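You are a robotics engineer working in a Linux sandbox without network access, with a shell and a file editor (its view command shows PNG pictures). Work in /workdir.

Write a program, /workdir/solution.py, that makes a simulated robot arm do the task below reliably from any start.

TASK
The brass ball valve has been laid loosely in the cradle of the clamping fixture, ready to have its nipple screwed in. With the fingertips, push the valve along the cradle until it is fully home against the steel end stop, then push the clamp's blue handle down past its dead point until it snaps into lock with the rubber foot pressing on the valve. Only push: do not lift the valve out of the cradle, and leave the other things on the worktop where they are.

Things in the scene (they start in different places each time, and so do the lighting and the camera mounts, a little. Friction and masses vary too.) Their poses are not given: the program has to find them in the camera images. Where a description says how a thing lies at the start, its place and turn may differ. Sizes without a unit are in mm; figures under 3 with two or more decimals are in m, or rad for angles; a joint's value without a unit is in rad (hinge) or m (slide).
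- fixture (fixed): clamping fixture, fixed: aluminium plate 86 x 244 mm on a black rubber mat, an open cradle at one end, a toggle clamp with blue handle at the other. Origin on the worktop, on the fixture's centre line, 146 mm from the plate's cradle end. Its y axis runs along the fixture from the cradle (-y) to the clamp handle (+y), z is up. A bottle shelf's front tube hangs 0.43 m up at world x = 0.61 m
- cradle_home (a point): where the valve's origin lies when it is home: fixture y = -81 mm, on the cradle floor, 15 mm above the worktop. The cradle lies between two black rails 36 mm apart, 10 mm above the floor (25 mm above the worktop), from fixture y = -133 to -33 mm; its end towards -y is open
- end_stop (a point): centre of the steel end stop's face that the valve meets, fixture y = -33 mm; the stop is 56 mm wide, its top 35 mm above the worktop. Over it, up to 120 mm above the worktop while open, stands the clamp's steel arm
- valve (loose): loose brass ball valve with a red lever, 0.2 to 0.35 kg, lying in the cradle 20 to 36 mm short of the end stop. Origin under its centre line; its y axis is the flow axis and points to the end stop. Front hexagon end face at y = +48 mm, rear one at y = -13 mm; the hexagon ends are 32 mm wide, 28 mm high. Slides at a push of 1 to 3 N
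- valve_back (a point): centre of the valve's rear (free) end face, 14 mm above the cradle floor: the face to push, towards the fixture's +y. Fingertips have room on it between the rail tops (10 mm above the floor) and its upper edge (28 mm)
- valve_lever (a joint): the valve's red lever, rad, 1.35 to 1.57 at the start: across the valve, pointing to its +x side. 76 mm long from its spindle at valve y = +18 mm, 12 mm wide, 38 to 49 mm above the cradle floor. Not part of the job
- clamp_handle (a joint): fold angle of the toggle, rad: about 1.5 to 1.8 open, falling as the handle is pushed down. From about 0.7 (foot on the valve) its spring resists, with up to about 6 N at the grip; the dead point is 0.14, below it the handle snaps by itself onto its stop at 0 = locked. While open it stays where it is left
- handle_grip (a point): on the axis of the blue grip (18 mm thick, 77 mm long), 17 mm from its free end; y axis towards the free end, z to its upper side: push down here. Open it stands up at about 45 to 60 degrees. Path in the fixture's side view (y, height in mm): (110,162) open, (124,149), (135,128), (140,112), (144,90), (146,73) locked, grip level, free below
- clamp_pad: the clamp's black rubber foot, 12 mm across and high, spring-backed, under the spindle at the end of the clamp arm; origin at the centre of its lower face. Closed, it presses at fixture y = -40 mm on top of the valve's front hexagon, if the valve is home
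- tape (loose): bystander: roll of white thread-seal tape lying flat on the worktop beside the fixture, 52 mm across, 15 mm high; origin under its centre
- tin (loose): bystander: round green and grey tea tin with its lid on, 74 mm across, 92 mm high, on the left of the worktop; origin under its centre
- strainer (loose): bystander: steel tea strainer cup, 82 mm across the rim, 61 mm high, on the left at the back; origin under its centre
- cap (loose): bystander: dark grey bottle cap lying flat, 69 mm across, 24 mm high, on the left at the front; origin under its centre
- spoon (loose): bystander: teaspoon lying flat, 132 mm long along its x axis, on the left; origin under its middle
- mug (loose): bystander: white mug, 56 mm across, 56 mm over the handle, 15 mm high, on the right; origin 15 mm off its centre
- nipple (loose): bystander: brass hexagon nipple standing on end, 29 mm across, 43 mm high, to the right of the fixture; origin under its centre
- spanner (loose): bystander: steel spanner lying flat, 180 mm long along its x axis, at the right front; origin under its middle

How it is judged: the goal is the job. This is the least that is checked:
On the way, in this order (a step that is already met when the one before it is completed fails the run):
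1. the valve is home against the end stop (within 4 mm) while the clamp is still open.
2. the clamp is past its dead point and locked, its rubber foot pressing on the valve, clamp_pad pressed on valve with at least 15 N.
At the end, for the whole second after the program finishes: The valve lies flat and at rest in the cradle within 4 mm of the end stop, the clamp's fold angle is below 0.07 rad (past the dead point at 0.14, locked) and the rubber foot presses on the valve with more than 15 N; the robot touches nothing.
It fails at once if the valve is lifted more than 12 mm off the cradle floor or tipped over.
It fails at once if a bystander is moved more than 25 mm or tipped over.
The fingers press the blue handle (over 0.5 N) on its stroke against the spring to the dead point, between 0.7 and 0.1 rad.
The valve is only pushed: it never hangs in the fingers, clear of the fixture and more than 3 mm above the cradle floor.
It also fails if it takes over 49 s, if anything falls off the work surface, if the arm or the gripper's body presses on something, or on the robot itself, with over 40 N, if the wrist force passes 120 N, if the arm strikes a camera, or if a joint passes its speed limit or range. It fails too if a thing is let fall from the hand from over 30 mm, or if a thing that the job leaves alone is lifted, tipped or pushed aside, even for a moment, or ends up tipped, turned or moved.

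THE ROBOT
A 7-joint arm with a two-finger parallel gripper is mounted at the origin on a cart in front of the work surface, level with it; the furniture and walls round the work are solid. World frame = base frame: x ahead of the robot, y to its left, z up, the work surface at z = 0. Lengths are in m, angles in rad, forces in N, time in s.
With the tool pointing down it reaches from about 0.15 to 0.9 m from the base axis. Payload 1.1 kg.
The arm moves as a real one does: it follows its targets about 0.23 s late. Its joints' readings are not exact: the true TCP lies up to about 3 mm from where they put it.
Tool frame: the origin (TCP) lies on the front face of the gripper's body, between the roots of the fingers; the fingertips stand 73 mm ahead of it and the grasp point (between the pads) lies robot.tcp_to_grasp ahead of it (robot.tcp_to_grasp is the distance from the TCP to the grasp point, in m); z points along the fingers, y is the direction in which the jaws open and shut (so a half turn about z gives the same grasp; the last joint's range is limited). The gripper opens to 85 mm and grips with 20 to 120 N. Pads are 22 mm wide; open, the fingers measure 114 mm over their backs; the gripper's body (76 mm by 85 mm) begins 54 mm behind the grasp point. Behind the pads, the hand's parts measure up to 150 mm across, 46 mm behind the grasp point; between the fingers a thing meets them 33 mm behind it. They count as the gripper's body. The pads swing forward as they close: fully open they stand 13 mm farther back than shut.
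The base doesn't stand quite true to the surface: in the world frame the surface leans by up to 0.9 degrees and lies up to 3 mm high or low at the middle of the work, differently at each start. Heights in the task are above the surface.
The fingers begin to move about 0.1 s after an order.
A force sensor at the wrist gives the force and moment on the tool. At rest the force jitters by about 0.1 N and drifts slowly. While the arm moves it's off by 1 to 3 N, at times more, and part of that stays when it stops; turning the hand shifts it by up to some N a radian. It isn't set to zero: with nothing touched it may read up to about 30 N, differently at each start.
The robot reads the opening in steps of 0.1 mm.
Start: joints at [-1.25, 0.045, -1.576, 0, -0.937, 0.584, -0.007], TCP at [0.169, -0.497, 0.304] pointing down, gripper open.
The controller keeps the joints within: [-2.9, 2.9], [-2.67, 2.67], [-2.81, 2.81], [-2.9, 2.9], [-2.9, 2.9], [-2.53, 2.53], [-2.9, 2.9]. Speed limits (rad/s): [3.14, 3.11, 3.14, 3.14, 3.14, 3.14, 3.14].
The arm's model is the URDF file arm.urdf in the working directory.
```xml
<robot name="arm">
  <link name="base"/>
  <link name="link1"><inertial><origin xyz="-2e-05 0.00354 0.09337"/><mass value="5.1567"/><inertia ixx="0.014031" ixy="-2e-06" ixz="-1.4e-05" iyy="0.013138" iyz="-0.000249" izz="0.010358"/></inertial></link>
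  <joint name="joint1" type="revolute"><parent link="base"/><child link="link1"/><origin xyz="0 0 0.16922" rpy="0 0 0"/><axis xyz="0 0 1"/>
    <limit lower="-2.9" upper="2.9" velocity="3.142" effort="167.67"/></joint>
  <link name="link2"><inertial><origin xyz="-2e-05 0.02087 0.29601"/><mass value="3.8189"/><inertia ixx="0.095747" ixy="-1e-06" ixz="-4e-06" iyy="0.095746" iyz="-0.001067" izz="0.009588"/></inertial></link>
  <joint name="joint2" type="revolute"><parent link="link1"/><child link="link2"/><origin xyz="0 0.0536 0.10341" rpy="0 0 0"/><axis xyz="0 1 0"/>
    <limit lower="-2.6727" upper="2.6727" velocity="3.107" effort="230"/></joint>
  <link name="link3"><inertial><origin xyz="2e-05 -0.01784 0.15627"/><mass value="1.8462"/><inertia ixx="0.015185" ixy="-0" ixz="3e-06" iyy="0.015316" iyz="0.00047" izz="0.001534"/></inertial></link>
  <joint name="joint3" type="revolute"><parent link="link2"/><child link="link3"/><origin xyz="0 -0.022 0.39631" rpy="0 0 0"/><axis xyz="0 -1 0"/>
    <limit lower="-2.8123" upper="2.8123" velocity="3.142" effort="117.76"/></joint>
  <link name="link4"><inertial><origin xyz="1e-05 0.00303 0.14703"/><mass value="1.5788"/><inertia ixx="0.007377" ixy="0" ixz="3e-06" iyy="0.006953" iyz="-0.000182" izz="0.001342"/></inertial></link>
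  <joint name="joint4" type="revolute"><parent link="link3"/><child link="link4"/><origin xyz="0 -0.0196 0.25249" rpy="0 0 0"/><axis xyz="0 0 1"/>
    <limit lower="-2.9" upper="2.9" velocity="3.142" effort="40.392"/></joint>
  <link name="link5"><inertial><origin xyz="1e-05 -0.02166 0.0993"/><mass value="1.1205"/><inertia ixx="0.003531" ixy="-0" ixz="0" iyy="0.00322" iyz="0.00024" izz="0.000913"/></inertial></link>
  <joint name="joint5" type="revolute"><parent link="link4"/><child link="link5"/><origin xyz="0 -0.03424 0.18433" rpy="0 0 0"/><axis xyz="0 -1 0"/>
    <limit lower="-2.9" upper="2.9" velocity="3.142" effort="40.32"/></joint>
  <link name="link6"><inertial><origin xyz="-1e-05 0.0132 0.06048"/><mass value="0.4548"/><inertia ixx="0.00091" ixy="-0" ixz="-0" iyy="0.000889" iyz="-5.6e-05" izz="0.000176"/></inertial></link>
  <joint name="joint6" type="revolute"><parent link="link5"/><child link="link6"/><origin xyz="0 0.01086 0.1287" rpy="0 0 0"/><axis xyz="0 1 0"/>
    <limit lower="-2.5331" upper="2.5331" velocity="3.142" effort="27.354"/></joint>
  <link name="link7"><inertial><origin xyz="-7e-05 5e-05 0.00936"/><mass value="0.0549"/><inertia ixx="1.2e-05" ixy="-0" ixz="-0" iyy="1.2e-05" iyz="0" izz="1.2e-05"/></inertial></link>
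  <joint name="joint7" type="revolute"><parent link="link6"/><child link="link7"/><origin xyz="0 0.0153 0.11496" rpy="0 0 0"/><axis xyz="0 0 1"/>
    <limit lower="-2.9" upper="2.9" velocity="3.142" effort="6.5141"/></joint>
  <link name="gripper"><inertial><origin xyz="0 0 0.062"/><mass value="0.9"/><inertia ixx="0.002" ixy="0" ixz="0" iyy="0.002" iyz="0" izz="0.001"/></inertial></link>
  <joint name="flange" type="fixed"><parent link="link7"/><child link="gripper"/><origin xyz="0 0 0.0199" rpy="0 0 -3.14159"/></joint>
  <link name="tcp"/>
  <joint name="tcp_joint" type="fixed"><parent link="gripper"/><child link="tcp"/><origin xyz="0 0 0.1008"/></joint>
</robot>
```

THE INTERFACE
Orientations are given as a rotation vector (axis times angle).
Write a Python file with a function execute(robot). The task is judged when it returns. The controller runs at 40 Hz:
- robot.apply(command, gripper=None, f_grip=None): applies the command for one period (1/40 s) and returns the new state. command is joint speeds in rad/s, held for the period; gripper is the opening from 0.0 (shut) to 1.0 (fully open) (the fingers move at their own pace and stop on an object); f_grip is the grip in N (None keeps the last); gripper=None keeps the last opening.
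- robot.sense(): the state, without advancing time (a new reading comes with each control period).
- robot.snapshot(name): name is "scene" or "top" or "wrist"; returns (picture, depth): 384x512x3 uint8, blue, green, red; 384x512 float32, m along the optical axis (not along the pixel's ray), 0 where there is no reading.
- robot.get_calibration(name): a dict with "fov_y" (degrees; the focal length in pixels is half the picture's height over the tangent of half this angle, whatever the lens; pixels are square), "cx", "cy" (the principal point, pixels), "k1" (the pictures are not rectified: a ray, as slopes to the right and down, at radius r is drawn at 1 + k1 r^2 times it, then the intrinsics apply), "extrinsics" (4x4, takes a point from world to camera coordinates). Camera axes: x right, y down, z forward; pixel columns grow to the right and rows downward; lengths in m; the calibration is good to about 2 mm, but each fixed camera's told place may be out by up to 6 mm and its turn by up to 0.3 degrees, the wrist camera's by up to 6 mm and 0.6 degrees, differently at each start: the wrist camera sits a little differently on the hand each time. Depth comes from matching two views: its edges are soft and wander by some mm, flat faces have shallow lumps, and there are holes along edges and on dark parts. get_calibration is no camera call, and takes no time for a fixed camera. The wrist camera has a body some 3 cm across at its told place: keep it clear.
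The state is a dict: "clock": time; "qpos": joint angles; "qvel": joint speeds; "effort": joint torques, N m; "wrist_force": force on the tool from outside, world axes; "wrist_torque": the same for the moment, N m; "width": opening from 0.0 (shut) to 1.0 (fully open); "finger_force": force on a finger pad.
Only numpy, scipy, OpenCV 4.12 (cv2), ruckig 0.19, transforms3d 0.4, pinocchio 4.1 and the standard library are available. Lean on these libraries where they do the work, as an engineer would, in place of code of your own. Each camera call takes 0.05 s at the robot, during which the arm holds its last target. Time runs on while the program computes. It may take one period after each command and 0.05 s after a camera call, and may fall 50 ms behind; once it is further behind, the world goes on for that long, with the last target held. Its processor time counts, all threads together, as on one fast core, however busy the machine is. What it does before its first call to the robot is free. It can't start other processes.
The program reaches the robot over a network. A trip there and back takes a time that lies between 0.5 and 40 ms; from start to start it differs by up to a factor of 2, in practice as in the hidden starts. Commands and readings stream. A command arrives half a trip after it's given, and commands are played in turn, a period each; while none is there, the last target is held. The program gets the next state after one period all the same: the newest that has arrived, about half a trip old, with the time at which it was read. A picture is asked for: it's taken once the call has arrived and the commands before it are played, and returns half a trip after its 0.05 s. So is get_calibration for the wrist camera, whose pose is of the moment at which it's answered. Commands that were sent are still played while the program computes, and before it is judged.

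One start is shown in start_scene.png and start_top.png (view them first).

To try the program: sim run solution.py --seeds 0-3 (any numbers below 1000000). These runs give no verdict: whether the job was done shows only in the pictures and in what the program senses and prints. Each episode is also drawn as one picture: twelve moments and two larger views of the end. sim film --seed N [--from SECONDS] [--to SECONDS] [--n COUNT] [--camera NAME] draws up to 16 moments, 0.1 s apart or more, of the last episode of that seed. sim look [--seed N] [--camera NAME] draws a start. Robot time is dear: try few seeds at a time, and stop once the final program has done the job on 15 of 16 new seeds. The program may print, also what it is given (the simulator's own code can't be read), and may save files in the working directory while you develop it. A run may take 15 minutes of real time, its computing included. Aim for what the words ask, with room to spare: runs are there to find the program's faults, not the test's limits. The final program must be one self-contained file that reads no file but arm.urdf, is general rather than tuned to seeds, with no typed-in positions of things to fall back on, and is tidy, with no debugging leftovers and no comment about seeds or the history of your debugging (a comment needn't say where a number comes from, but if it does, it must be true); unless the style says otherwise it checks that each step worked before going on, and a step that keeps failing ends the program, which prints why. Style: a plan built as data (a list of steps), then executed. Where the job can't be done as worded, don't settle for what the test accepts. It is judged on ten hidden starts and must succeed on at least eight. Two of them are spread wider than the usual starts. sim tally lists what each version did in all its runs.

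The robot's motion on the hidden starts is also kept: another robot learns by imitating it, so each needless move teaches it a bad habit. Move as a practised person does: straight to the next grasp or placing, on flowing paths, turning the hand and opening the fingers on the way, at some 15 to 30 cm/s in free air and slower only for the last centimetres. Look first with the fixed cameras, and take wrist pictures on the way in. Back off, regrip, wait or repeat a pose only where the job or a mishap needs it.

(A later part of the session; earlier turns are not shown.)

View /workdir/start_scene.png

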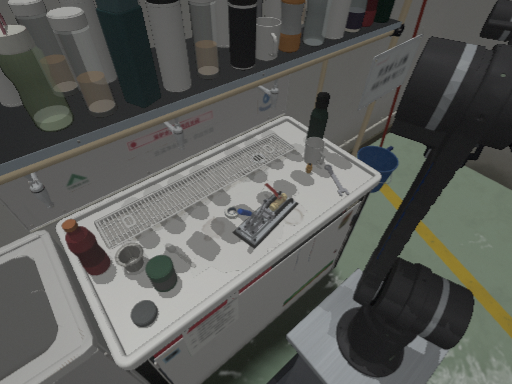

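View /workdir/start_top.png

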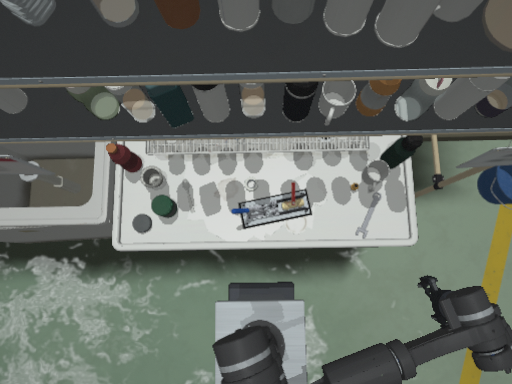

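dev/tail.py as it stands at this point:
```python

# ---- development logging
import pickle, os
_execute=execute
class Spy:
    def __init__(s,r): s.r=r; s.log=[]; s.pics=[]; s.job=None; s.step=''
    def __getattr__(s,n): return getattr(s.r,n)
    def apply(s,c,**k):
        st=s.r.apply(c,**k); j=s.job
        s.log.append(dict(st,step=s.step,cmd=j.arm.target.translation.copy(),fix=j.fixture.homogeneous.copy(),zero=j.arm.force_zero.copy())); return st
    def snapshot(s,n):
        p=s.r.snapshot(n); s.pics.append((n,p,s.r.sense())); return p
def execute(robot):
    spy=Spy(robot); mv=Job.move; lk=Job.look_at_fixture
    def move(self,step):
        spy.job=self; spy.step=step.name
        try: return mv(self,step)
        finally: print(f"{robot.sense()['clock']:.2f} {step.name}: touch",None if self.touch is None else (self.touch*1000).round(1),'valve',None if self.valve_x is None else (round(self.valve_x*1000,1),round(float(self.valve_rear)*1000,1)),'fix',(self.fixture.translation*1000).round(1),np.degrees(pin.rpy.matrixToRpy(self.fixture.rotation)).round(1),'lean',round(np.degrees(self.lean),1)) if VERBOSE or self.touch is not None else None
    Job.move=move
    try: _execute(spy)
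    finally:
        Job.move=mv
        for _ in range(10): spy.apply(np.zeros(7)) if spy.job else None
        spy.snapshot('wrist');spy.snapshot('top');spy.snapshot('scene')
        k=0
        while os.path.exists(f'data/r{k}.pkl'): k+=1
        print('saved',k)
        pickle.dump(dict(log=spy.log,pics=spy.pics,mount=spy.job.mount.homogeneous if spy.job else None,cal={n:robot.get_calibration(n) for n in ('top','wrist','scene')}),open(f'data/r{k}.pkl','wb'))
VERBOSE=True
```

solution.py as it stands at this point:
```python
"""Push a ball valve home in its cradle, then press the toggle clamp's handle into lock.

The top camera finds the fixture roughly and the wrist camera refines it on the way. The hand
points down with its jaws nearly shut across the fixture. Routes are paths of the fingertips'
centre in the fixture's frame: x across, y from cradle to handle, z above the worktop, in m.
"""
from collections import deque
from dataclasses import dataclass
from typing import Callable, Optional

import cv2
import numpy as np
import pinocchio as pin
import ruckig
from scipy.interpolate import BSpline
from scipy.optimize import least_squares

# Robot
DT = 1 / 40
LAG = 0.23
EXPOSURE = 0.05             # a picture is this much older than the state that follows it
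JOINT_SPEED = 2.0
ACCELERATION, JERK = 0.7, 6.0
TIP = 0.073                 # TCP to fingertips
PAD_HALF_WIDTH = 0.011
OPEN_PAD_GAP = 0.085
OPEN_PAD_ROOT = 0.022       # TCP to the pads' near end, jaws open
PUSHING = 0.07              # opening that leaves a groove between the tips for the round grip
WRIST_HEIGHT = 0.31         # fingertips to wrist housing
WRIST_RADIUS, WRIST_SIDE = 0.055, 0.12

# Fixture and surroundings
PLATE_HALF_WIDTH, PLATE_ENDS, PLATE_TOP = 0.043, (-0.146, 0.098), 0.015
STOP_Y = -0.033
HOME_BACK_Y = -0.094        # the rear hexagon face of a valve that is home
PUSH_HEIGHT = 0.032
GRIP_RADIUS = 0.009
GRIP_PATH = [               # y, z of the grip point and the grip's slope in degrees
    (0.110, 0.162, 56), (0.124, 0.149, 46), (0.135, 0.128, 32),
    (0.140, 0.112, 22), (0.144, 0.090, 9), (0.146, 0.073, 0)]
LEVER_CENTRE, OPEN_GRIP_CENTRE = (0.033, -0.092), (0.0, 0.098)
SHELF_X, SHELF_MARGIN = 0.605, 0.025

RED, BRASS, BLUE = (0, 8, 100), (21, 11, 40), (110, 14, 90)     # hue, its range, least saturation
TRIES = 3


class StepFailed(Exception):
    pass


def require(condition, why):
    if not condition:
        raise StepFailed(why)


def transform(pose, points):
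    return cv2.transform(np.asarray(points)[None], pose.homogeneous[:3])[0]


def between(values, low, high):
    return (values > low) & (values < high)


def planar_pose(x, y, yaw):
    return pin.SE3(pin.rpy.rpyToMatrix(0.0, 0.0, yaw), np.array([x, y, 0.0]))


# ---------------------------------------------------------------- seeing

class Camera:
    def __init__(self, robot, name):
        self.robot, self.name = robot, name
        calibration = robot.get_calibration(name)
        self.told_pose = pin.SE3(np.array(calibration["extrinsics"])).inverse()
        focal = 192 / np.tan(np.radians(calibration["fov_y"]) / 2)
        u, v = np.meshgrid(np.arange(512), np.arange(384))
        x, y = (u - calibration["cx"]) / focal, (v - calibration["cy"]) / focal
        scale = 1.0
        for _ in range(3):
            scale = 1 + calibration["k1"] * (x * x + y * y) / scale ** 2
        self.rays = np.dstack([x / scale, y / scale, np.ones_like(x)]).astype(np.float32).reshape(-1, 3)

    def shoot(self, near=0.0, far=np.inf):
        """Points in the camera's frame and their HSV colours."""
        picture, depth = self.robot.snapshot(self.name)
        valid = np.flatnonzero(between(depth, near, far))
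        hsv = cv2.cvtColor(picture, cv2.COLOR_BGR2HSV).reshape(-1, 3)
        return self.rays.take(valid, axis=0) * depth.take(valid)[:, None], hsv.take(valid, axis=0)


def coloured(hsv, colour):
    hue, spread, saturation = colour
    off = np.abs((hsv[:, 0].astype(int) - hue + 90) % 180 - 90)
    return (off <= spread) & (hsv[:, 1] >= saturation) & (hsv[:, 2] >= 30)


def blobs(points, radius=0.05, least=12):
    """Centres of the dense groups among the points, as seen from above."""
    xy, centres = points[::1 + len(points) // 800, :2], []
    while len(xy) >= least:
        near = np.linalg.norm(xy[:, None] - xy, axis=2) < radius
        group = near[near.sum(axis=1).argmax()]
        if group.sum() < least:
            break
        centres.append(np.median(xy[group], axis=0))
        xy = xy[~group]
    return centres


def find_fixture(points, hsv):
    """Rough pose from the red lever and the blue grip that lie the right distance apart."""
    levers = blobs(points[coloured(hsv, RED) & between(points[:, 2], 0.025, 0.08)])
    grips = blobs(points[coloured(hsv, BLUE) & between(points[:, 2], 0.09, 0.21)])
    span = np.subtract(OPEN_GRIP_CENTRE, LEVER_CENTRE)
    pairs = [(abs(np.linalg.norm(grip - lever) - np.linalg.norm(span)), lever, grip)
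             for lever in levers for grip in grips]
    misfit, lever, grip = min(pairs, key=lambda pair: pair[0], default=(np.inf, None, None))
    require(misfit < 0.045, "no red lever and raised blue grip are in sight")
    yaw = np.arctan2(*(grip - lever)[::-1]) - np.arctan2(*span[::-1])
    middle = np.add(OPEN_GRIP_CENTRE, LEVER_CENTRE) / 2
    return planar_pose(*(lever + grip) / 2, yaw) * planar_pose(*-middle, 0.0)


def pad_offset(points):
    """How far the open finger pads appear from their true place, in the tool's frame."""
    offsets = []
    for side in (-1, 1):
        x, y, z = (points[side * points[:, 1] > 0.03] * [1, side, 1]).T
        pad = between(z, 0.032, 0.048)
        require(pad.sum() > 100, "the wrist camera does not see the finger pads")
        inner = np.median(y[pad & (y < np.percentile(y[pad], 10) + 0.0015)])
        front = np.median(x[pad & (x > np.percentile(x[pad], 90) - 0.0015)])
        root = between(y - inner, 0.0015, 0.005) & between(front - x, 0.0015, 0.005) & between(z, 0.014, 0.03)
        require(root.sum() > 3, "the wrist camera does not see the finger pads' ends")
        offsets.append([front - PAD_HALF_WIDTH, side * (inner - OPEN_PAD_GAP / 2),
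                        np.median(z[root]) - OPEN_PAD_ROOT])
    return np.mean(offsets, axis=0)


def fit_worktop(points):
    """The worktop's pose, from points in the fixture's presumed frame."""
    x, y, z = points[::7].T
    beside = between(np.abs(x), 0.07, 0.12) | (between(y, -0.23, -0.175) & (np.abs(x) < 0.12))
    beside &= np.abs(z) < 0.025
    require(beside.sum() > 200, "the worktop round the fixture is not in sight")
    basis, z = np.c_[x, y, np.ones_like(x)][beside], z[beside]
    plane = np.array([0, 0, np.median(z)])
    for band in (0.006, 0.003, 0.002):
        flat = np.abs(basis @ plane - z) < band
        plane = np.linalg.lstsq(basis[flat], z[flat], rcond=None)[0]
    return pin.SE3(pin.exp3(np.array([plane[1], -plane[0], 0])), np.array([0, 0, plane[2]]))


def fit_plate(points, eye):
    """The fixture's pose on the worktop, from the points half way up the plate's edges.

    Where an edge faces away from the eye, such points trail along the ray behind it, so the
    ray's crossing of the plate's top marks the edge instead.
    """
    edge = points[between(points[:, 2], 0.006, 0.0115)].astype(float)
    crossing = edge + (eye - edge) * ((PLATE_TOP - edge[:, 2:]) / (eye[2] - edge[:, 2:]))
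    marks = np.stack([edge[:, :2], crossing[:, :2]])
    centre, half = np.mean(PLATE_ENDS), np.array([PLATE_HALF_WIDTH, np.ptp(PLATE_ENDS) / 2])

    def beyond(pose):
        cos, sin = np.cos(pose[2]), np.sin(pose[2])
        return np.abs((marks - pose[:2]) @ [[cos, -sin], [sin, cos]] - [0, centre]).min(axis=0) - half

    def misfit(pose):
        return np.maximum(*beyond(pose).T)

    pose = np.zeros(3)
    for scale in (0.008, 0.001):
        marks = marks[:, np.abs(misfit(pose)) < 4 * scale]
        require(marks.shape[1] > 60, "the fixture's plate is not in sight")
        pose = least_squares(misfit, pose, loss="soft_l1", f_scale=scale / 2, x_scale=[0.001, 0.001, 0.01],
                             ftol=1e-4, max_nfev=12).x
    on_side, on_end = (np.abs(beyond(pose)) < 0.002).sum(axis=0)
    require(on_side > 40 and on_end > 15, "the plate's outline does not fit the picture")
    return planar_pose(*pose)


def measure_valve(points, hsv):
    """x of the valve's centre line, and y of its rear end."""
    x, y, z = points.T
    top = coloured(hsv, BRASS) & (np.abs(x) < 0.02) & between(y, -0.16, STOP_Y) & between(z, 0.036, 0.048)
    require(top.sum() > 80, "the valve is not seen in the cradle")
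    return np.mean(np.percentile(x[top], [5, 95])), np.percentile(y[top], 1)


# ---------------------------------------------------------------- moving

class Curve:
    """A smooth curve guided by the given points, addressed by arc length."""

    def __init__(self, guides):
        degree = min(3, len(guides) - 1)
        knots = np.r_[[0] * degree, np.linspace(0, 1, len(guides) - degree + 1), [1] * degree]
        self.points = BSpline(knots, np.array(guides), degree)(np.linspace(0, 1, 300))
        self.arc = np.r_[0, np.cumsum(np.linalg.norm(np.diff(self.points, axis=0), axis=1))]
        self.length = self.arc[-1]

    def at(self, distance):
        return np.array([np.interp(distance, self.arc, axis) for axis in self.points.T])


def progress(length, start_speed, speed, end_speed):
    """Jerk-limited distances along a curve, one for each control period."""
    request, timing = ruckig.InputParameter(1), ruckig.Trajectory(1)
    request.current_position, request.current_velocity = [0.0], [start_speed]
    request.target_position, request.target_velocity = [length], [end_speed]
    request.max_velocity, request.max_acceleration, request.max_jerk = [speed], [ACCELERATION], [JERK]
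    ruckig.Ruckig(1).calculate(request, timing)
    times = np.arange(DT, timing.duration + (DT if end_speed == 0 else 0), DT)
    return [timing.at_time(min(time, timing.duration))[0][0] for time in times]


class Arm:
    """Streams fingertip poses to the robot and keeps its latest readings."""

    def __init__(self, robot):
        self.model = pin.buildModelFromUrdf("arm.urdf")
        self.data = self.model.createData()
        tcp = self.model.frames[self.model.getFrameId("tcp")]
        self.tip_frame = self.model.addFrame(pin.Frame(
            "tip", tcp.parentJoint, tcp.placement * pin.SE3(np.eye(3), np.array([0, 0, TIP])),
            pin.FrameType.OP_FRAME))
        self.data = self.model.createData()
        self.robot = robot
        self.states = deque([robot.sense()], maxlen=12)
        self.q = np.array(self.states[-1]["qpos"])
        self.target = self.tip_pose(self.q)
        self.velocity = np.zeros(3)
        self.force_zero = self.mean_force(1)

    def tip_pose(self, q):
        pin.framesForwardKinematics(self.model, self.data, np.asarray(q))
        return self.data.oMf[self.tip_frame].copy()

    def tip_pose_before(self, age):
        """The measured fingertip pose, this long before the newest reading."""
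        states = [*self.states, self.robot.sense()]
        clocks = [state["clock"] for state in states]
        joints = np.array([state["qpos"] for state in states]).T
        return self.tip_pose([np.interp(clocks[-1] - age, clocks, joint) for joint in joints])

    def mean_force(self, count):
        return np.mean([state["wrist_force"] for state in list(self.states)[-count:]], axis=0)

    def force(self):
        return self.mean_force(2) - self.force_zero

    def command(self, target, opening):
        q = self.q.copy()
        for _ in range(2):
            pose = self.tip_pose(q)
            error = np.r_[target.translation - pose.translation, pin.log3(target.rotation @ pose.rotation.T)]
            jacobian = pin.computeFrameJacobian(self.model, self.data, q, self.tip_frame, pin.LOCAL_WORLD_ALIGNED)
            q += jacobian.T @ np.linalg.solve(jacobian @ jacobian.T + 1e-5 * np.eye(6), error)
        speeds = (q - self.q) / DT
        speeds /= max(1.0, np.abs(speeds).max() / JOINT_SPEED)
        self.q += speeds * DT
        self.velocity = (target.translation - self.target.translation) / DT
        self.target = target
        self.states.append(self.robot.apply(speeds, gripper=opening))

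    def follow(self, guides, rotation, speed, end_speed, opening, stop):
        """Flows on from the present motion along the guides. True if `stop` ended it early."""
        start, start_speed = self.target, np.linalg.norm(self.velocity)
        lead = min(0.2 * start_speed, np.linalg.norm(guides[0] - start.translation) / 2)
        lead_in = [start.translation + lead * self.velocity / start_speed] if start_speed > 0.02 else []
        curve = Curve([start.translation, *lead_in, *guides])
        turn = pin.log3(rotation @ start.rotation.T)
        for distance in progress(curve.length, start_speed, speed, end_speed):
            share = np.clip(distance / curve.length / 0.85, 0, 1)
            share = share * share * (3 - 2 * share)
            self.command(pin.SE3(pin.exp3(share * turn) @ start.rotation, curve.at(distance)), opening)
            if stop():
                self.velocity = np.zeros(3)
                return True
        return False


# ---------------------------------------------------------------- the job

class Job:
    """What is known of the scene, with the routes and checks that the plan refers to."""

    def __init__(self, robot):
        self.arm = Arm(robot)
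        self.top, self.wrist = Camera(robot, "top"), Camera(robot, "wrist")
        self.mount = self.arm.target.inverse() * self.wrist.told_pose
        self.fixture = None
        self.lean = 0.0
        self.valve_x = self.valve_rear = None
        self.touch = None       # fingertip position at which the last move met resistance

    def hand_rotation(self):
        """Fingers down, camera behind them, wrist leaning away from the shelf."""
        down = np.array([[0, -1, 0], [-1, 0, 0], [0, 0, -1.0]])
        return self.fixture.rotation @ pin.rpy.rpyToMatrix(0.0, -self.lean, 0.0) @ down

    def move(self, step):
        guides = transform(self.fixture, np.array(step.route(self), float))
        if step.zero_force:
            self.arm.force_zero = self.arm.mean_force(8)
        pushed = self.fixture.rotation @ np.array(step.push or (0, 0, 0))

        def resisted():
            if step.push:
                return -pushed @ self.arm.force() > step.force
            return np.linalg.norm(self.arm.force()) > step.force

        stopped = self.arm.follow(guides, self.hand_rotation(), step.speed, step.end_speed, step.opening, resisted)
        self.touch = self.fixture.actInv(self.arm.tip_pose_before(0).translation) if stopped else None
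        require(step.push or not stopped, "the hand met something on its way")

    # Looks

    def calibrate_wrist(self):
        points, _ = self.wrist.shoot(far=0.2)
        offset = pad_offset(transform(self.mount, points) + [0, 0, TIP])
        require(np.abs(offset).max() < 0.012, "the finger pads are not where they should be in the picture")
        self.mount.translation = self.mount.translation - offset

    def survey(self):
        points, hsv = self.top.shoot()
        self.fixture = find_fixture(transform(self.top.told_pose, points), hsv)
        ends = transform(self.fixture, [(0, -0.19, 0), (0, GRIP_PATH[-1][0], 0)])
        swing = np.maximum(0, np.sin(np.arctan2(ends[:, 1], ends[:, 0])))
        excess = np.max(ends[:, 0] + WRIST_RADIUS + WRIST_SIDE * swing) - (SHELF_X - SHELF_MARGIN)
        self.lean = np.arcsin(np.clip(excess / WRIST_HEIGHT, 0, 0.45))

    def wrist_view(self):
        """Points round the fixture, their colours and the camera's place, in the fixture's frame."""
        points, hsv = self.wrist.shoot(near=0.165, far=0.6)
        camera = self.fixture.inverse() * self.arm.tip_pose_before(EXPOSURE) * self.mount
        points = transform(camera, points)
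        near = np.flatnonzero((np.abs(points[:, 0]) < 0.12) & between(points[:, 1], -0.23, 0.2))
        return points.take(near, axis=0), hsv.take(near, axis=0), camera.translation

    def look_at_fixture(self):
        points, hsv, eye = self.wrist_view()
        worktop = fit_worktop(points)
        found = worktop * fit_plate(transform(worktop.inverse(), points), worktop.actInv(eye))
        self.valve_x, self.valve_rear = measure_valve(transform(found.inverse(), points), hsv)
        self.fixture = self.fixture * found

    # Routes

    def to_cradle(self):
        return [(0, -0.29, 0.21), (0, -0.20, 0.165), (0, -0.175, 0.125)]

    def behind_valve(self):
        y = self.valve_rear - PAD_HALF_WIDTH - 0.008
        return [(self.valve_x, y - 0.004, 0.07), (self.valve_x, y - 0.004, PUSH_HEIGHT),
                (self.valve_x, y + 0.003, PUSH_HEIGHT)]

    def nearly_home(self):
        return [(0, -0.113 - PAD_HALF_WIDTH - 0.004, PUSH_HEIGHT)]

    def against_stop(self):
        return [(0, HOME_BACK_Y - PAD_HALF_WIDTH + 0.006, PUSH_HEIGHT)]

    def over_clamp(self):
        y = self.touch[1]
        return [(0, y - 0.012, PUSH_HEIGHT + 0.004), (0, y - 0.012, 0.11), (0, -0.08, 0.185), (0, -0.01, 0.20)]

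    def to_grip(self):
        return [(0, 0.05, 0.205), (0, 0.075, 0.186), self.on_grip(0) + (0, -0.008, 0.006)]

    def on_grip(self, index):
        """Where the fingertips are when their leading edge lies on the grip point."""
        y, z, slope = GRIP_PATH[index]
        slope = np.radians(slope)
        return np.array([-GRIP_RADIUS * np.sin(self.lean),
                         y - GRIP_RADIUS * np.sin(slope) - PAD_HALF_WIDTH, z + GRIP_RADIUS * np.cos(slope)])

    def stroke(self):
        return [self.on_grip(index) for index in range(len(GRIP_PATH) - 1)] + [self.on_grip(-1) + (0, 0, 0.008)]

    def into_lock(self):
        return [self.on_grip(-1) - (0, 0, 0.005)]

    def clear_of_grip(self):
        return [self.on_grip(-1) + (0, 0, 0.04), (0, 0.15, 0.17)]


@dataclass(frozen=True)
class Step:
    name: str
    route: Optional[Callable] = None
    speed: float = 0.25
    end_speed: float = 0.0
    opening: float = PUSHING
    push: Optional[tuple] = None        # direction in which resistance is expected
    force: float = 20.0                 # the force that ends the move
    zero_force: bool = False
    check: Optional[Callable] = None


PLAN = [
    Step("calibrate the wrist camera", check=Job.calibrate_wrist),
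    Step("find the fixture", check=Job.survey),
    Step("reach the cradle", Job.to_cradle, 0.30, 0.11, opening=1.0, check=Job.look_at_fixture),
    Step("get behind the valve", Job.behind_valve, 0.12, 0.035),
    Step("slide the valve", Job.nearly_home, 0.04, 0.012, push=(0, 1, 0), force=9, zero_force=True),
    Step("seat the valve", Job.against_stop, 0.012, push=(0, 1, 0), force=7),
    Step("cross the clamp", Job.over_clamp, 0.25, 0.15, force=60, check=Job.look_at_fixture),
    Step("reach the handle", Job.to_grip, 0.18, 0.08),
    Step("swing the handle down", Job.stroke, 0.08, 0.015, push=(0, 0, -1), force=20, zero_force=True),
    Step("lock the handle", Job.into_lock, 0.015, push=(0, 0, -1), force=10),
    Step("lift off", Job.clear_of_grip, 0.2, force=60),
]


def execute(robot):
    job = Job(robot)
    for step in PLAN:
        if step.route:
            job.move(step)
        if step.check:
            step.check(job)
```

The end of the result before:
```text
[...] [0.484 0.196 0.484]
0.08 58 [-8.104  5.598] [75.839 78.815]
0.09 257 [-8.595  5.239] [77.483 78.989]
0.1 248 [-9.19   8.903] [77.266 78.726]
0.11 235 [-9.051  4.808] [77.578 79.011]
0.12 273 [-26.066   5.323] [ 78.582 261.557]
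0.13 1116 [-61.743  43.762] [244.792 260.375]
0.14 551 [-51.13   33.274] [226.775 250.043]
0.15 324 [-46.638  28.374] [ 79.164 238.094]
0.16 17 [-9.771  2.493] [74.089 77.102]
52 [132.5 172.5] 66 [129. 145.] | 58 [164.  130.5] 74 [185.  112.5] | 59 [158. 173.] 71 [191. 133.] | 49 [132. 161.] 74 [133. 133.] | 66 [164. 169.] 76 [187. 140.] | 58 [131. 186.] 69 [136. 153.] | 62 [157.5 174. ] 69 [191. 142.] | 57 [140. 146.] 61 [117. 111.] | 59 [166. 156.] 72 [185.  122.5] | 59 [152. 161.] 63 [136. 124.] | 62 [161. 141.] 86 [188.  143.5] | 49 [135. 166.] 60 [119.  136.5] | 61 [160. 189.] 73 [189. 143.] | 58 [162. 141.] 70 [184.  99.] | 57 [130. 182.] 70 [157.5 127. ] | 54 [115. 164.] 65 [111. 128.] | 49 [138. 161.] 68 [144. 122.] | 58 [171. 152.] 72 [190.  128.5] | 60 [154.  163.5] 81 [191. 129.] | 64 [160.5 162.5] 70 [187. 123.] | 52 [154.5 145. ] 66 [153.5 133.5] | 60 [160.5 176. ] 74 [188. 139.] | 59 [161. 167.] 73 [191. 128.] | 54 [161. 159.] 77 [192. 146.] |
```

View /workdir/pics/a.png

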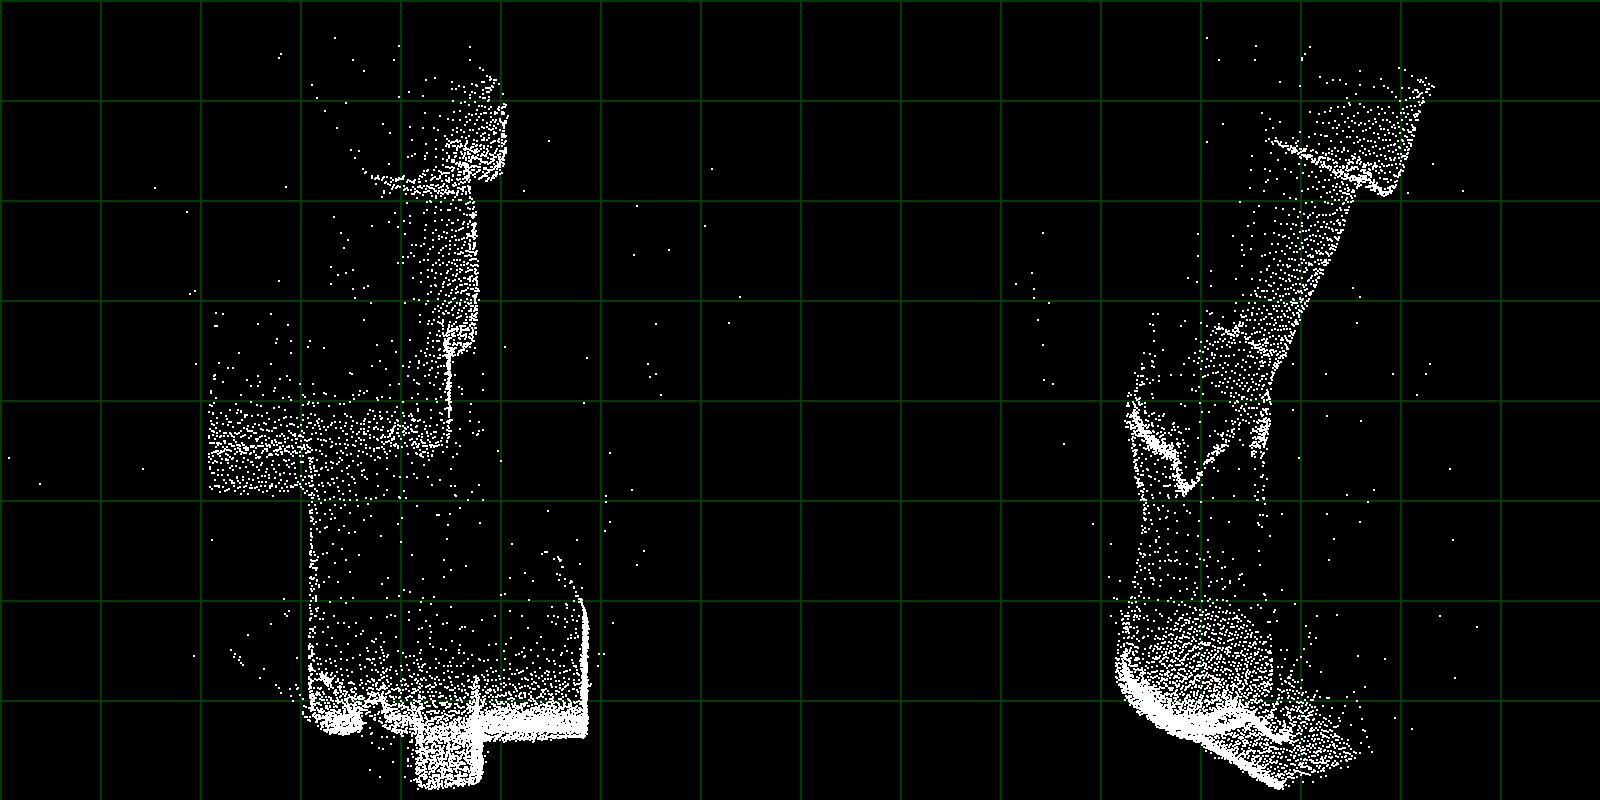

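```bash
cd /workdir; python - <<'E'
s=open('solution.py').read()
def rep(a,b):
    global s
    assert s.count(a)==1,a
    s=s.replace(a,b)
rep("LAG = 0.23\n","")
rep("ACCELERATION, JERK = 0.7, 6.0\n","ACCELERATION, JERK = 0.7, 6.0\nARRIVED = 0.002\n")
rep("WRIST_RADIUS, WRIST_SIDE = 0.055, 0.12","WRIST_RADIUS, WRIST_SIDE = 0.05, 0.115      # the housing sticks out to the arm's right")
rep('''STOP_Y = -0.033
HOME_BACK_Y = -0.094        # the rear hexagon face of a valve that is home
PUSH_HEIGHT = 0.032
''','''HOME_FACE_Y = -0.094        # the rear hexagon face of a valve that is home
HOME_OUTLINE_Y = -0.103     # its rear end as seen: a round collar shows beyond that face
HOME_TIP_Y = HOME_FACE_Y - PAD_HALF_WIDTH
PUSH_HEIGHT = 0.032
CLEAR_HEIGHT = 0.22         # above the open handle
''')
rep("LEVER_CENTRE, OPEN","LOCKED_TOP = GRIP_PATH[-1][1] + GRIP_RADIUS\nLEVER_CENTRE, OPEN")
rep("RED, BRASS, BLUE = (0, 8, 100), (21, 11, 40), (110, 14, 90)     # hue, its range, least saturation","RED, BLUE = (0, 8, 80), (110, 14, 75)       # hue, its range, least saturation")
rep("(hsv[:, 2] >= 30)","(hsv[:, 2] >= 45)")
rep('''    levers = blobs(points[coloured(hsv, RED) & between(points[:, 2], 0.025, 0.08)])
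''','''    red = points[coloured(hsv, RED)]
    tall = red[between(red[:, 2], 0.09, 0.25), :2]
    levers = [centre for centre in blobs(red[between(red[:, 2], 0.025, 0.08)])
              if np.sum(np.linalg.norm(tall - centre, axis=1) < 0.06) < 10]
''')
a=s.index('def measure_valve');b=s.index('# ---------------------------------------------------------------- moving')
s=s[:a]+'''def valve_rear(points):
    """y at which the valve's top begins, from points in the fixture's frame."""
    x, y, z = points.T
    top = (np.abs(x) < 0.008) & between(y, -0.165, -0.05) & between(z, 0.037, 0.047)
    require(top.sum() > 80, "the valve is not seen in the cradle")
    y = np.sort(y[top])
    dense = y[8:] - y[:-8] < 0.002
    return float(y[dense.argmax()])


'''+s[b:]
rep('''        self.data = self.model.createData()
        tcp =''','''        tcp =''')
a=s.index('    def follow(');
s=s[:a]+'''    def follow(self, guides, rotation, speed, end_speed, opening, stop):
        """Flows on from the present motion along the guides. True if `stop` ended it early."""
        start, start_speed = self.target, np.linalg.norm(self.velocity)
        lead = min(0.2 * start_speed, np.linalg.norm(guides[0] - start.translation) / 2)
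        lead_in = [start.translation + lead * self.velocity / start_speed] if start_speed > 0.02 else []
        curve = Curve([start.translation, *lead_in, *guides])
        turn = pin.log3(rotation @ start.rotation.T)
        distances = progress(curve.length, start_speed, speed, end_speed)
        catching_up = [curve.length] * (20 if end_speed == 0 else 0)
        stopped = False
        for index, distance in enumerate(distances + catching_up):
            if index >= len(distances) and np.linalg.norm(self.position() - guides[-1]) < ARRIVED:
                break
            share = np.clip(distance / curve.length / 0.85, 0, 1)
            share = share * share * (3 - 2 * share)
            self.command(pin.SE3(pin.exp3(share * turn) @ start.rotation, curve.at(distance)), opening)
            stopped = stop()
            if stopped:
                break
        if stopped or end_speed == 0:
            self.velocity = np.zeros(3)
        return stopped


# ---------------------------------------------------------------- the job

class Job:
    """What is known of the scene, with the routes and checks that the plan refers to."""

    def __init__(self, robot):
        self.arm = Arm(robot)
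        self.top, self.wrist = Camera(robot, "top"), Camera(robot, "wrist")
        self.mount = self.arm.target.inverse() * self.wrist.told_pose
        self.fixture = None
        self.lean = 0.0
        self.valve_rear = None
        self.resisted = False

    def tip(self):
        return self.fixture.actInv(self.arm.position())

    def in_world(self, route):
        return transform(self.fixture, np.array(route, float))

    def hand_rotation(self):
        """Fingers down, camera behind them, wrist leaning away from the shelf."""
        down = np.array([[0, -1, 0], [-1, 0, 0], [0, 0, -1.0]])
        return self.fixture.rotation @ pin.rpy.rpyToMatrix(0.0, -self.lean, 0.0) @ down

    def move(self, step):
        if step.zero_force:
            self.arm.force_zero = self.arm.mean_force(8)

        def too_hard():
            force = self.fixture.rotation.T @ self.arm.force()
            return (-force @ step.push if step.push else np.linalg.norm(force)) > step.force

        self.resisted = self.arm.follow(self.in_world(step.route(self)), self.hand_rotation(),
                                        step.speed, step.end_speed, step.opening, too_hard)
        require(step.push or not self.resisted, "the hand met something on its way")

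    # Looks and checks

    def calibrate_wrist(self):
        points, _ = self.wrist.shoot(far=0.2)
        offset = pad_offset(transform(self.mount, points) + [0, 0, TIP])
        require(np.abs(offset).max() < 0.012, "the finger pads are not where they should be in the picture")
        self.mount.translation = self.mount.translation - offset

    def survey(self):
        """Finds the fixture, and the least lean that keeps the wrist clear of the shelf."""
        points, hsv = self.top.shoot()
        self.fixture = find_fixture(transform(self.top.told_pose, points), hsv)
        x, y, _ = self.in_world([self.to_cradle()[1], self.clear_of_grip()[-1]]).T
        reach = x + WRIST_RADIUS + WRIST_SIDE * np.maximum(0, np.sin(np.arctan2(y, x)))
        self.lean = np.arcsin(np.clip((reach.max() + SHELF_MARGIN - SHELF_X) / WRIST_HEIGHT, 0, 0.45))

    def wrist_view(self):
        """Points round the fixture, their colours and the camera's place, in the fixture's frame."""
        points, hsv = self.wrist.shoot(near=0.165, far=0.6)
        camera = self.fixture.inverse() * self.arm.tip_pose_before(EXPOSURE) * self.mount
        points = transform(camera, points)
        near = np.flatnonzero((np.abs(points[:, 0]) < 0.12) & between(points[:, 1], -0.23, 0.2))
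        return points.take(near, axis=0), hsv.take(near, axis=0), camera.translation

    def look_at_cradle(self):
        points, _, eye = self.wrist_view()
        worktop = fit_worktop(points)
        found = worktop * fit_plate(transform(worktop.inverse(), points), worktop.actInv(eye))
        self.valve_rear = valve_rear(transform(found.inverse(), points))
        self.fixture = self.fixture * found

    def felt_the_stop(self):
        require(self.resisted, "the end stop was not felt")
        short = HOME_TIP_Y - self.tip()[1]
        require(short < 0.006, f"the valve stuck {short * 1000:.0f} mm short of the end stop")

    def see_valve_home(self):
        self.look_at_cradle()
        short = HOME_OUTLINE_Y - self.valve_rear
        require(short < 0.003, f"the valve is seen {short * 1000:.0f} mm short of the end stop")

    def see_handle_locked(self):
        points, hsv, _ = self.wrist_view()
        x, y, z = points.T
        grip = coloured(hsv, BLUE) & (np.abs(x) < 0.02) & between(y, 0.11, 0.16) & (z > 0.05)
        require(grip.sum() > 100, "the grip is not seen in its locked place")
        high = np.percentile(z[grip], 80) - LOCKED_TOP
        require(high < 0.005, f"the grip stands {high * 1000:.0f} mm above its locked place")

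    # Routes

    def to_cradle(self):
        return [(0, -0.27, 0.21), (0, -0.195, 0.165), (0, -0.17, 0.12)]

    def behind_valve(self):
        y = self.valve_rear - PAD_HALF_WIDTH - 0.008
        return [(0, y - 0.002, 0.07), (0, y - 0.002, PUSH_HEIGHT), (0, y + 0.006, PUSH_HEIGHT)]

    def nearly_home(self):
        return [(0, HOME_TIP_Y - 0.004, PUSH_HEIGHT)]

    def against_stop(self):
        return [(0, HOME_TIP_Y + 0.01, PUSH_HEIGHT)]

    def over_clamp(self):
        y = HOME_TIP_Y - 0.012
        return [(0, y, PUSH_HEIGHT + 0.002), (0, y, 0.11), (0, -0.08, 0.185), (0, -0.01, 0.20)]

    def on_grip(self, y, z, slope):
        """Where the fingertips are when their leading edge lies on the grip point."""
        slope = np.radians(slope)
        return np.array([-GRIP_RADIUS * np.sin(self.lean),
                         y - GRIP_RADIUS * np.sin(slope) - PAD_HALF_WIDTH, z + GRIP_RADIUS * np.cos(slope)])

    def to_grip(self):
        return [(0, 0.045, 0.203), self.on_grip(*GRIP_PATH[0]) + (0, -0.012, 0.010)]

    def stroke(self):
        path = [self.on_grip(*point) for point in GRIP_PATH]
        return path[:-1] + [path[-1] + (0, 0, 0.006)]

    def into_lock(self):
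        return [self.on_grip(*GRIP_PATH[-1]) - (0, 0, 0.002)]

    def clear_of_grip(self):
        return [self.on_grip(*GRIP_PATH[-1]) + (0, 0, 0.04), (0, 0.145, 0.16)]

    def back_and_up(self):
        x, y, z = self.tip()
        return [(x, y - 0.008, z + 0.01), (x, y - 0.008, max(z + 0.02, CLEAR_HEIGHT))]


@dataclass(frozen=True)
class Step:
    name: str
    route: Optional[Callable] = None    # gives the points that guide the fingertips
    speed: float = 0.25
    end_speed: float = 0.0              # the speed at which it flows into the next step
    opening: float = PUSHING
    push: Optional[tuple] = None        # the direction in which it is meant to end against something
    force: float = 20.0                 # the force that ends the move
    zero_force: bool = False
    check: Optional[Callable] = None
    redo: Optional[str] = None          # the step to resume from if it fails, if not itself


CRADLE, HANDLE = "reach the cradle", "reach the handle"
PLAN = [
    Step("calibrate the wrist camera", check=Job.calibrate_wrist),
    Step("find the fixture", check=Job.survey),
    Step(CRADLE, Job.to_cradle, 0.30, 0.11, opening=1.0, check=Job.look_at_cradle),
    Step("get behind the valve", Job.behind_valve, 0.13, 0.04, redo=CRADLE),
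    Step("slide the valve", Job.nearly_home, 0.045, 0.015, force=15, zero_force=True, redo=CRADLE),
    Step("seat the valve", Job.against_stop, 0.015, push=(0, 1, 0), force=6, zero_force=True,
         check=Job.felt_the_stop, redo=CRADLE),
    Step("cross the clamp", Job.over_clamp, 0.25, 0.17, force=35, check=Job.see_valve_home, redo=CRADLE),
    Step(HANDLE, Job.to_grip, 0.20, 0.09),
    Step("swing the handle down", Job.stroke, 0.09, 0.025, zero_force=True, redo=HANDLE),
    Step("lock the handle", Job.into_lock, 0.025, push=(0, 0, -1), force=14, redo=HANDLE),
    Step("lift off", Job.clear_of_grip, 0.20, force=35, check=Job.see_handle_locked, redo=HANDLE),
]
BACK_OFF = Step("back off", Job.back_and_up, 0.15, force=np.inf)


def execute(robot):
    job = Job(robot)
    names = [step.name for step in PLAN]
    failures = Counter()
    index = 0
    while index < len(PLAN):
        step = PLAN[index]
        try:
            if step.route:
                job.move(step)
            if step.check:
                step.check(job)
            index += 1
        except StepFailed as failure:
            print(f"{step.name}: {failure}")
            if step.route:
                job.move(BACK_OFF)
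            resume = step.redo or step.name
            failures[resume] += 1
            if failures[resume] == TRIES:
                print(f"Giving up after {TRIES} tries from '{resume}'.")
                return
            index = names.index(resume)
    print("The valve is home and the clamp is locked.")
'''
rep("from collections import deque","from collections import Counter, deque")
rep('''    def mean_force(''','''    def position(self):
        return self.tip_pose(self.states[-1]["qpos"]).translation

    def mean_force(''')
open('solution.py','w').write(s)
E
cat > dev/tail.py <<'E'

# ---- development logging
import pickle, os
_execute=execute
class Spy:
    def __init__(s,r): s.r=r; s.log=[]; s.pics=[]; s.job=None; s.step=''
    def __getattr__(s,n): return getattr(s.r,n)
    def apply(s,c,**k):
        st=s.r.apply(c,**k); j=s.job
        s.log.append(dict(st,step=s.step,cmd=j.arm.target.translation.copy(),fix=j.fixture.homogeneous.copy(),zero=j.arm.force_zero.copy())); return st
    def snapshot(s,n):
        p=s.r.snapshot(n); s.pics.append((n,p,s.r.sense())); return p
def execute(robot):
    spy=Spy(robot); mv=Job.move; R=lambda v:(np.array(v)*1000).round(1)
    def move(self,step):
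        spy.job=self; spy.step=step.name;n=len(spy.log)
        try: return mv(self,step)
        finally:
            F=np.array([self.fixture.rotation.T@(l['wrist_force']-l['zero']) for l in spy.log[n:]])
            if step.name.split()[0] in('get','seat','swing','lock') or step.name==HANDLE: print(f"{robot.sense()['clock']:.2f} {step.name}: tip",R(self.tip()),self.resisted,'F',abs(F).max(0).round(1),*(('rear',R(self.valve_rear),'fix',R(self.fixture.translation),np.degrees(pin.rpy.matrixToRpy(self.fixture.rotation)).round(1),'lean',round(np.degrees(self.lean),1)) if step.name[0] in 'gr' else ()))
    Job.move=move
    try:
        _execute(spy)
        j=spy.job;p,h,_=j.wrist_view();g=p[coloured(h,BLUE)&(abs(p[:,0])<.02)&between(p[:,1],.11,.16)&(p[:,2]>.05)]
        print('grip n',len(g),'x',R(np.percentile(g[:,0],[3,97]).mean()),'top',R(np.percentile(g[:,2],80)))
        j.move(Step('x',lambda s:[(0,-.03,.17)]));j.look_at_cradle();print('rear after clamping',R(j.valve_rear))
    finally:
        Job.move=mv
        k=0
        while os.path.exists(f'data/r{k}.pkl'): k+=1
        print('saved',k)
        pickle.dump(dict(log=spy.log,pics=spy.pics,mount=spy.job.mount.homogeneous if spy.job else None,cal={n:robot.get_calibration(n) for n in ('top','wrist','scene')}),open(f'data/r{k}.pkl','wb'))
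E
cat > dev/kin.py <<'E'
# offline kinematic sweep: shelf clearance, joint ranges, pose at the first look
import sys;sys.path.insert(0,'.')
import numpy as np, pinocchio as pin, itertools, solution as S
np.set_printoptions(precision=2,suppress=True,linewidth=200)
class R:
    def __init__(s): s.q=np.array([-1.25,.045,-1.576,0,-.937,.584,-.007]);s.a=s.q.copy();s.b=s.q.copy();s.t=0;s.Q=[];s.v=0
    def sense(s): return dict(clock=s.t,qpos=s.b.copy(),wrist_force=np.zeros(3))
    def apply(s,c,gripper=None):
        s.q=s.q+c/40;s.a+=(s.q-s.a)*.18;s.b+=(s.a-s.b)*.18;s.t+=.025;s.Q.append(s.b.copy());s.v=max(s.v,abs(c).max());return s.sense()
    def get_calibration(s,n): return dict(extrinsics=np.eye(4),fov_y=60,cx=256,cy=192,k1=0)
    def snapshot(s,n): return np.zeros((384,512,3),'u1'),np.ones((384,512),'f4')
for x,y,yaw in itertools.product((.43,.53),(-.14,.22),(-28,0,28)):
    r=R();j=S.Job(r);S.find_fixture=lambda p,h:S.planar_pose(x,y,np.radians(yaw));j.survey();j.valve_rear=-.139
    for st in S.PLAN[2:]:
        j.move(st)
        if st.name==S.CRADLE: look=j.tip()*1000
    cl=9
    for q in r.Q:
        j.arm.tip_pose(q);d=j.arm.data
        for M,ys,rad in ((d.oMi[6],(-.096,0,.04),.042),(d.oMi[5],(-.04,0,.105),.047)):
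            ax=M.rotation[:,1]
            for yy in ys:
                p=M.translation+ax*yy;dx=.605-p[0]-rad*np.sqrt(1-ax[0]**2);dz=.425-p[2]-rad
                cl=min(cl,max(dx,dz))
    Q=np.array(r.Q);print(x,y,yaw,'lean',round(np.degrees(j.lean)),'clear',round(cl*1000),'look',look,'qmax',abs(Q).max(0),round(r.v,2),round(r.t,1))
E
python dev/kin.py; cat solution.py dev/tail.py > dev/spy.py; sim run dev/spy.py --seeds 1-3
```

```text
0.43 -0.14 -28 lean 0 clear 64 look [  -0.64 -202.91  150.24] qmax [1.25 0.11 2.   0.   0.97 0.58 2.03] 1.99 9.0
0.43 -0.14 0 lean 0 clear 125 look [ -10.02 -200.76  150.85] qmax [1.25 0.22 1.99 0.   0.98 0.58 1.57] 1.02 9.2
0.43 -0.14 28 lean 0 clear 47 look [ -16.6  -194.38  151.34] qmax [1.25 0.33 2.12 0.   1.02 0.6  1.04] 0.56 9.6
0.43 0.22 -28 lean 6 clear 34 look [   5.92 -203.12  146.76] qmax [1.25 0.58 2.24 0.11 1.12 0.58 2.76] 1.69 10.1
0.43 0.22 0 lean 0 clear 71 look [  -3.94 -202.35  145.95] qmax [1.25 0.27 2.02 0.   1.03 0.58 2.27] 1.02 10.1
0.43 0.22 28 lean 0 clear 42 look [ -14.3  -201.44  148.7 ] qmax [1.25 0.19 1.89 0.   0.99 0.58 1.84] 0.68 10.3
0.53 -0.14 -28 lean 13 clear 16 look [  -3.87 -203.28  149.21] qmax [1.25 0.18 1.98 0.13 0.94 0.58 2.16] 1.59 9.3
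0.53 -0.14 0 lean 0 clear 26 look [ -11.66 -197.68  148.43] qmax [1.25 0.39 1.75 0.   0.94 0.6  1.57] 0.88 9.5
0.53 -0.14 28 lean 17 clear 29 look [ -17.26 -191.19  149.36] qmax [1.25 0.41 2.12 0.32 0.94 0.59 0.81] 0.51 9.8
0.53 0.22 -28 lean 24 clear 10 look [   3.45 -204.22  146.46] qmax [1.25 0.63 2.25 0.5  1.03 0.58 3.01] 2.0 10.2
0.53 0.22 0 lean 12 clear 36 look [  -7.4  -205.43  148.01] qmax [1.25 0.29 1.97 0.15 0.99 0.58 2.31] 0.91 10.3
0.53 0.22 28 lean 19 clear 39 look [ -16.14 -199.28  147.79] qmax [1.25 0.21 1.94 0.24 0.97 0.58 1.8 ] 0.57 10.5
seed 1: ran (12.14 s)
  peaks (forces smoothed over 0.04 s; joint_speed as a share of its limit): {'wrist_N': 12.85, 'joint_speed': 0.23}
  printed:
    3.13 get behind the valve: tip [  -0.8 -153.6   47.8] False F [1.5 1.1 1.4] rear -133.5 fix [483.2  36.7   2.8] [ 0.2  0.3 11. ] lean 0.0
    4.56 seat the valve: tip [   1.  -105.2   32.7] True F [ 1.3 10.2  1.1]
    6.33 reach the handle: tip [  0.9  50.9 197.1] False F [1.5 1.6 2. ] rear -103.3 fix [482.6  37.4   2.4] [ 0.4  0.3 11. ] lean 0.0
    7.61 swing the handle down: tip [  0.6 130.5 102.6] False F [1.6 2.7 3.7]
    8.18 lock the handle: tip [  0.5 135.5  81.7] False F [1.6 4.7 3.2]
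    The valve is home and the clamp is locked.
    grip n 1255 x -1.4 top 79.2
    rear after clamping -103.6
    saved 1
seed 2: ran (12.08 s, 0.05 s of it while the program computed)
  peaks (forces smoothed over 0.04 s; joint_speed as a share of its limit): {'wrist_N': 13.11, 'joint_speed': 0.33}
  printed:
    3.16 get behind the valve: tip [   0.8 -149.4   47.2] False F [1.4 1.3 1.1] rear -128.4 fix [503.4  59.2   2.7] [  0.8  -0.1 -11.3] lean 7.6
    4.53 seat the valve: tip [   0.6 -104.9   32.3] True F [1.1 7.9 1.5]
    6.31 reach the handle: tip [ -0.9  51.5 196.8] False F [1.2 1.5 1.6] rear -102.9 fix [500.9  60.8   2.5] [  1.   0. -11.] lean 7.6
    7.58 swing the handle down: tip [1.000e-01 1.312e+02 1.034e+02] False F [1.9 1.  4.8]
    8.13 lock the handle: tip [ -1.1 135.4  81.8] False F [1.4 1.8 4.9]
    The valve is home and the clamp is locked.
    grip n 1201 x -3.1 top 78.8
    rear after clamping -104.0
    saved 2
seed 3: ran (12.07 s)
  peaks (forces smoothed over 0.04 s; joint_speed as a share of its limit): {'wrist_N': 11.23, 'joint_speed': 0.27}
  printed:
    3.06 get behind the valve: tip [   0.6 -154.1   48.1] False F [1.4 1.1 1.5] rear -133.1 fix [454.3  49.6  -0.9] [ 0.4 -1.5  1.7] lean 0.0
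    4.48 seat the valve: tip [   0.9 -105.5   32.6] True F [1.1 7.1 0.6]
    6.26 reach the handle: tip [ -0.3  53.2 197.5] False F [1.6 2.  2. ] rear -102.5 fix [453.3  50.   -1.4] [ 0.6 -1.5  1.6] lean 0.0
    7.53 swing the handle down: tip [  0.5 130.6 102.4] False F [1.5 1.8 3.6]
    8.11 lock the handle: tip [  0.7 135.1  81.7] False F [0.9 2.6 2.8]
    The valve is home and the clamp is locked.
    grip n 1295 x -2.6 top 79.3
    rear after clamping -103.9
    saved 3
seed 1 drawn, picture: /workdir/pics/film_10_1.png
seed 2 drawn, picture: /workdir/pics/film_10_2.png
seed 3 drawn, picture: /workdir/pics/film_10_3.png
3 run
```

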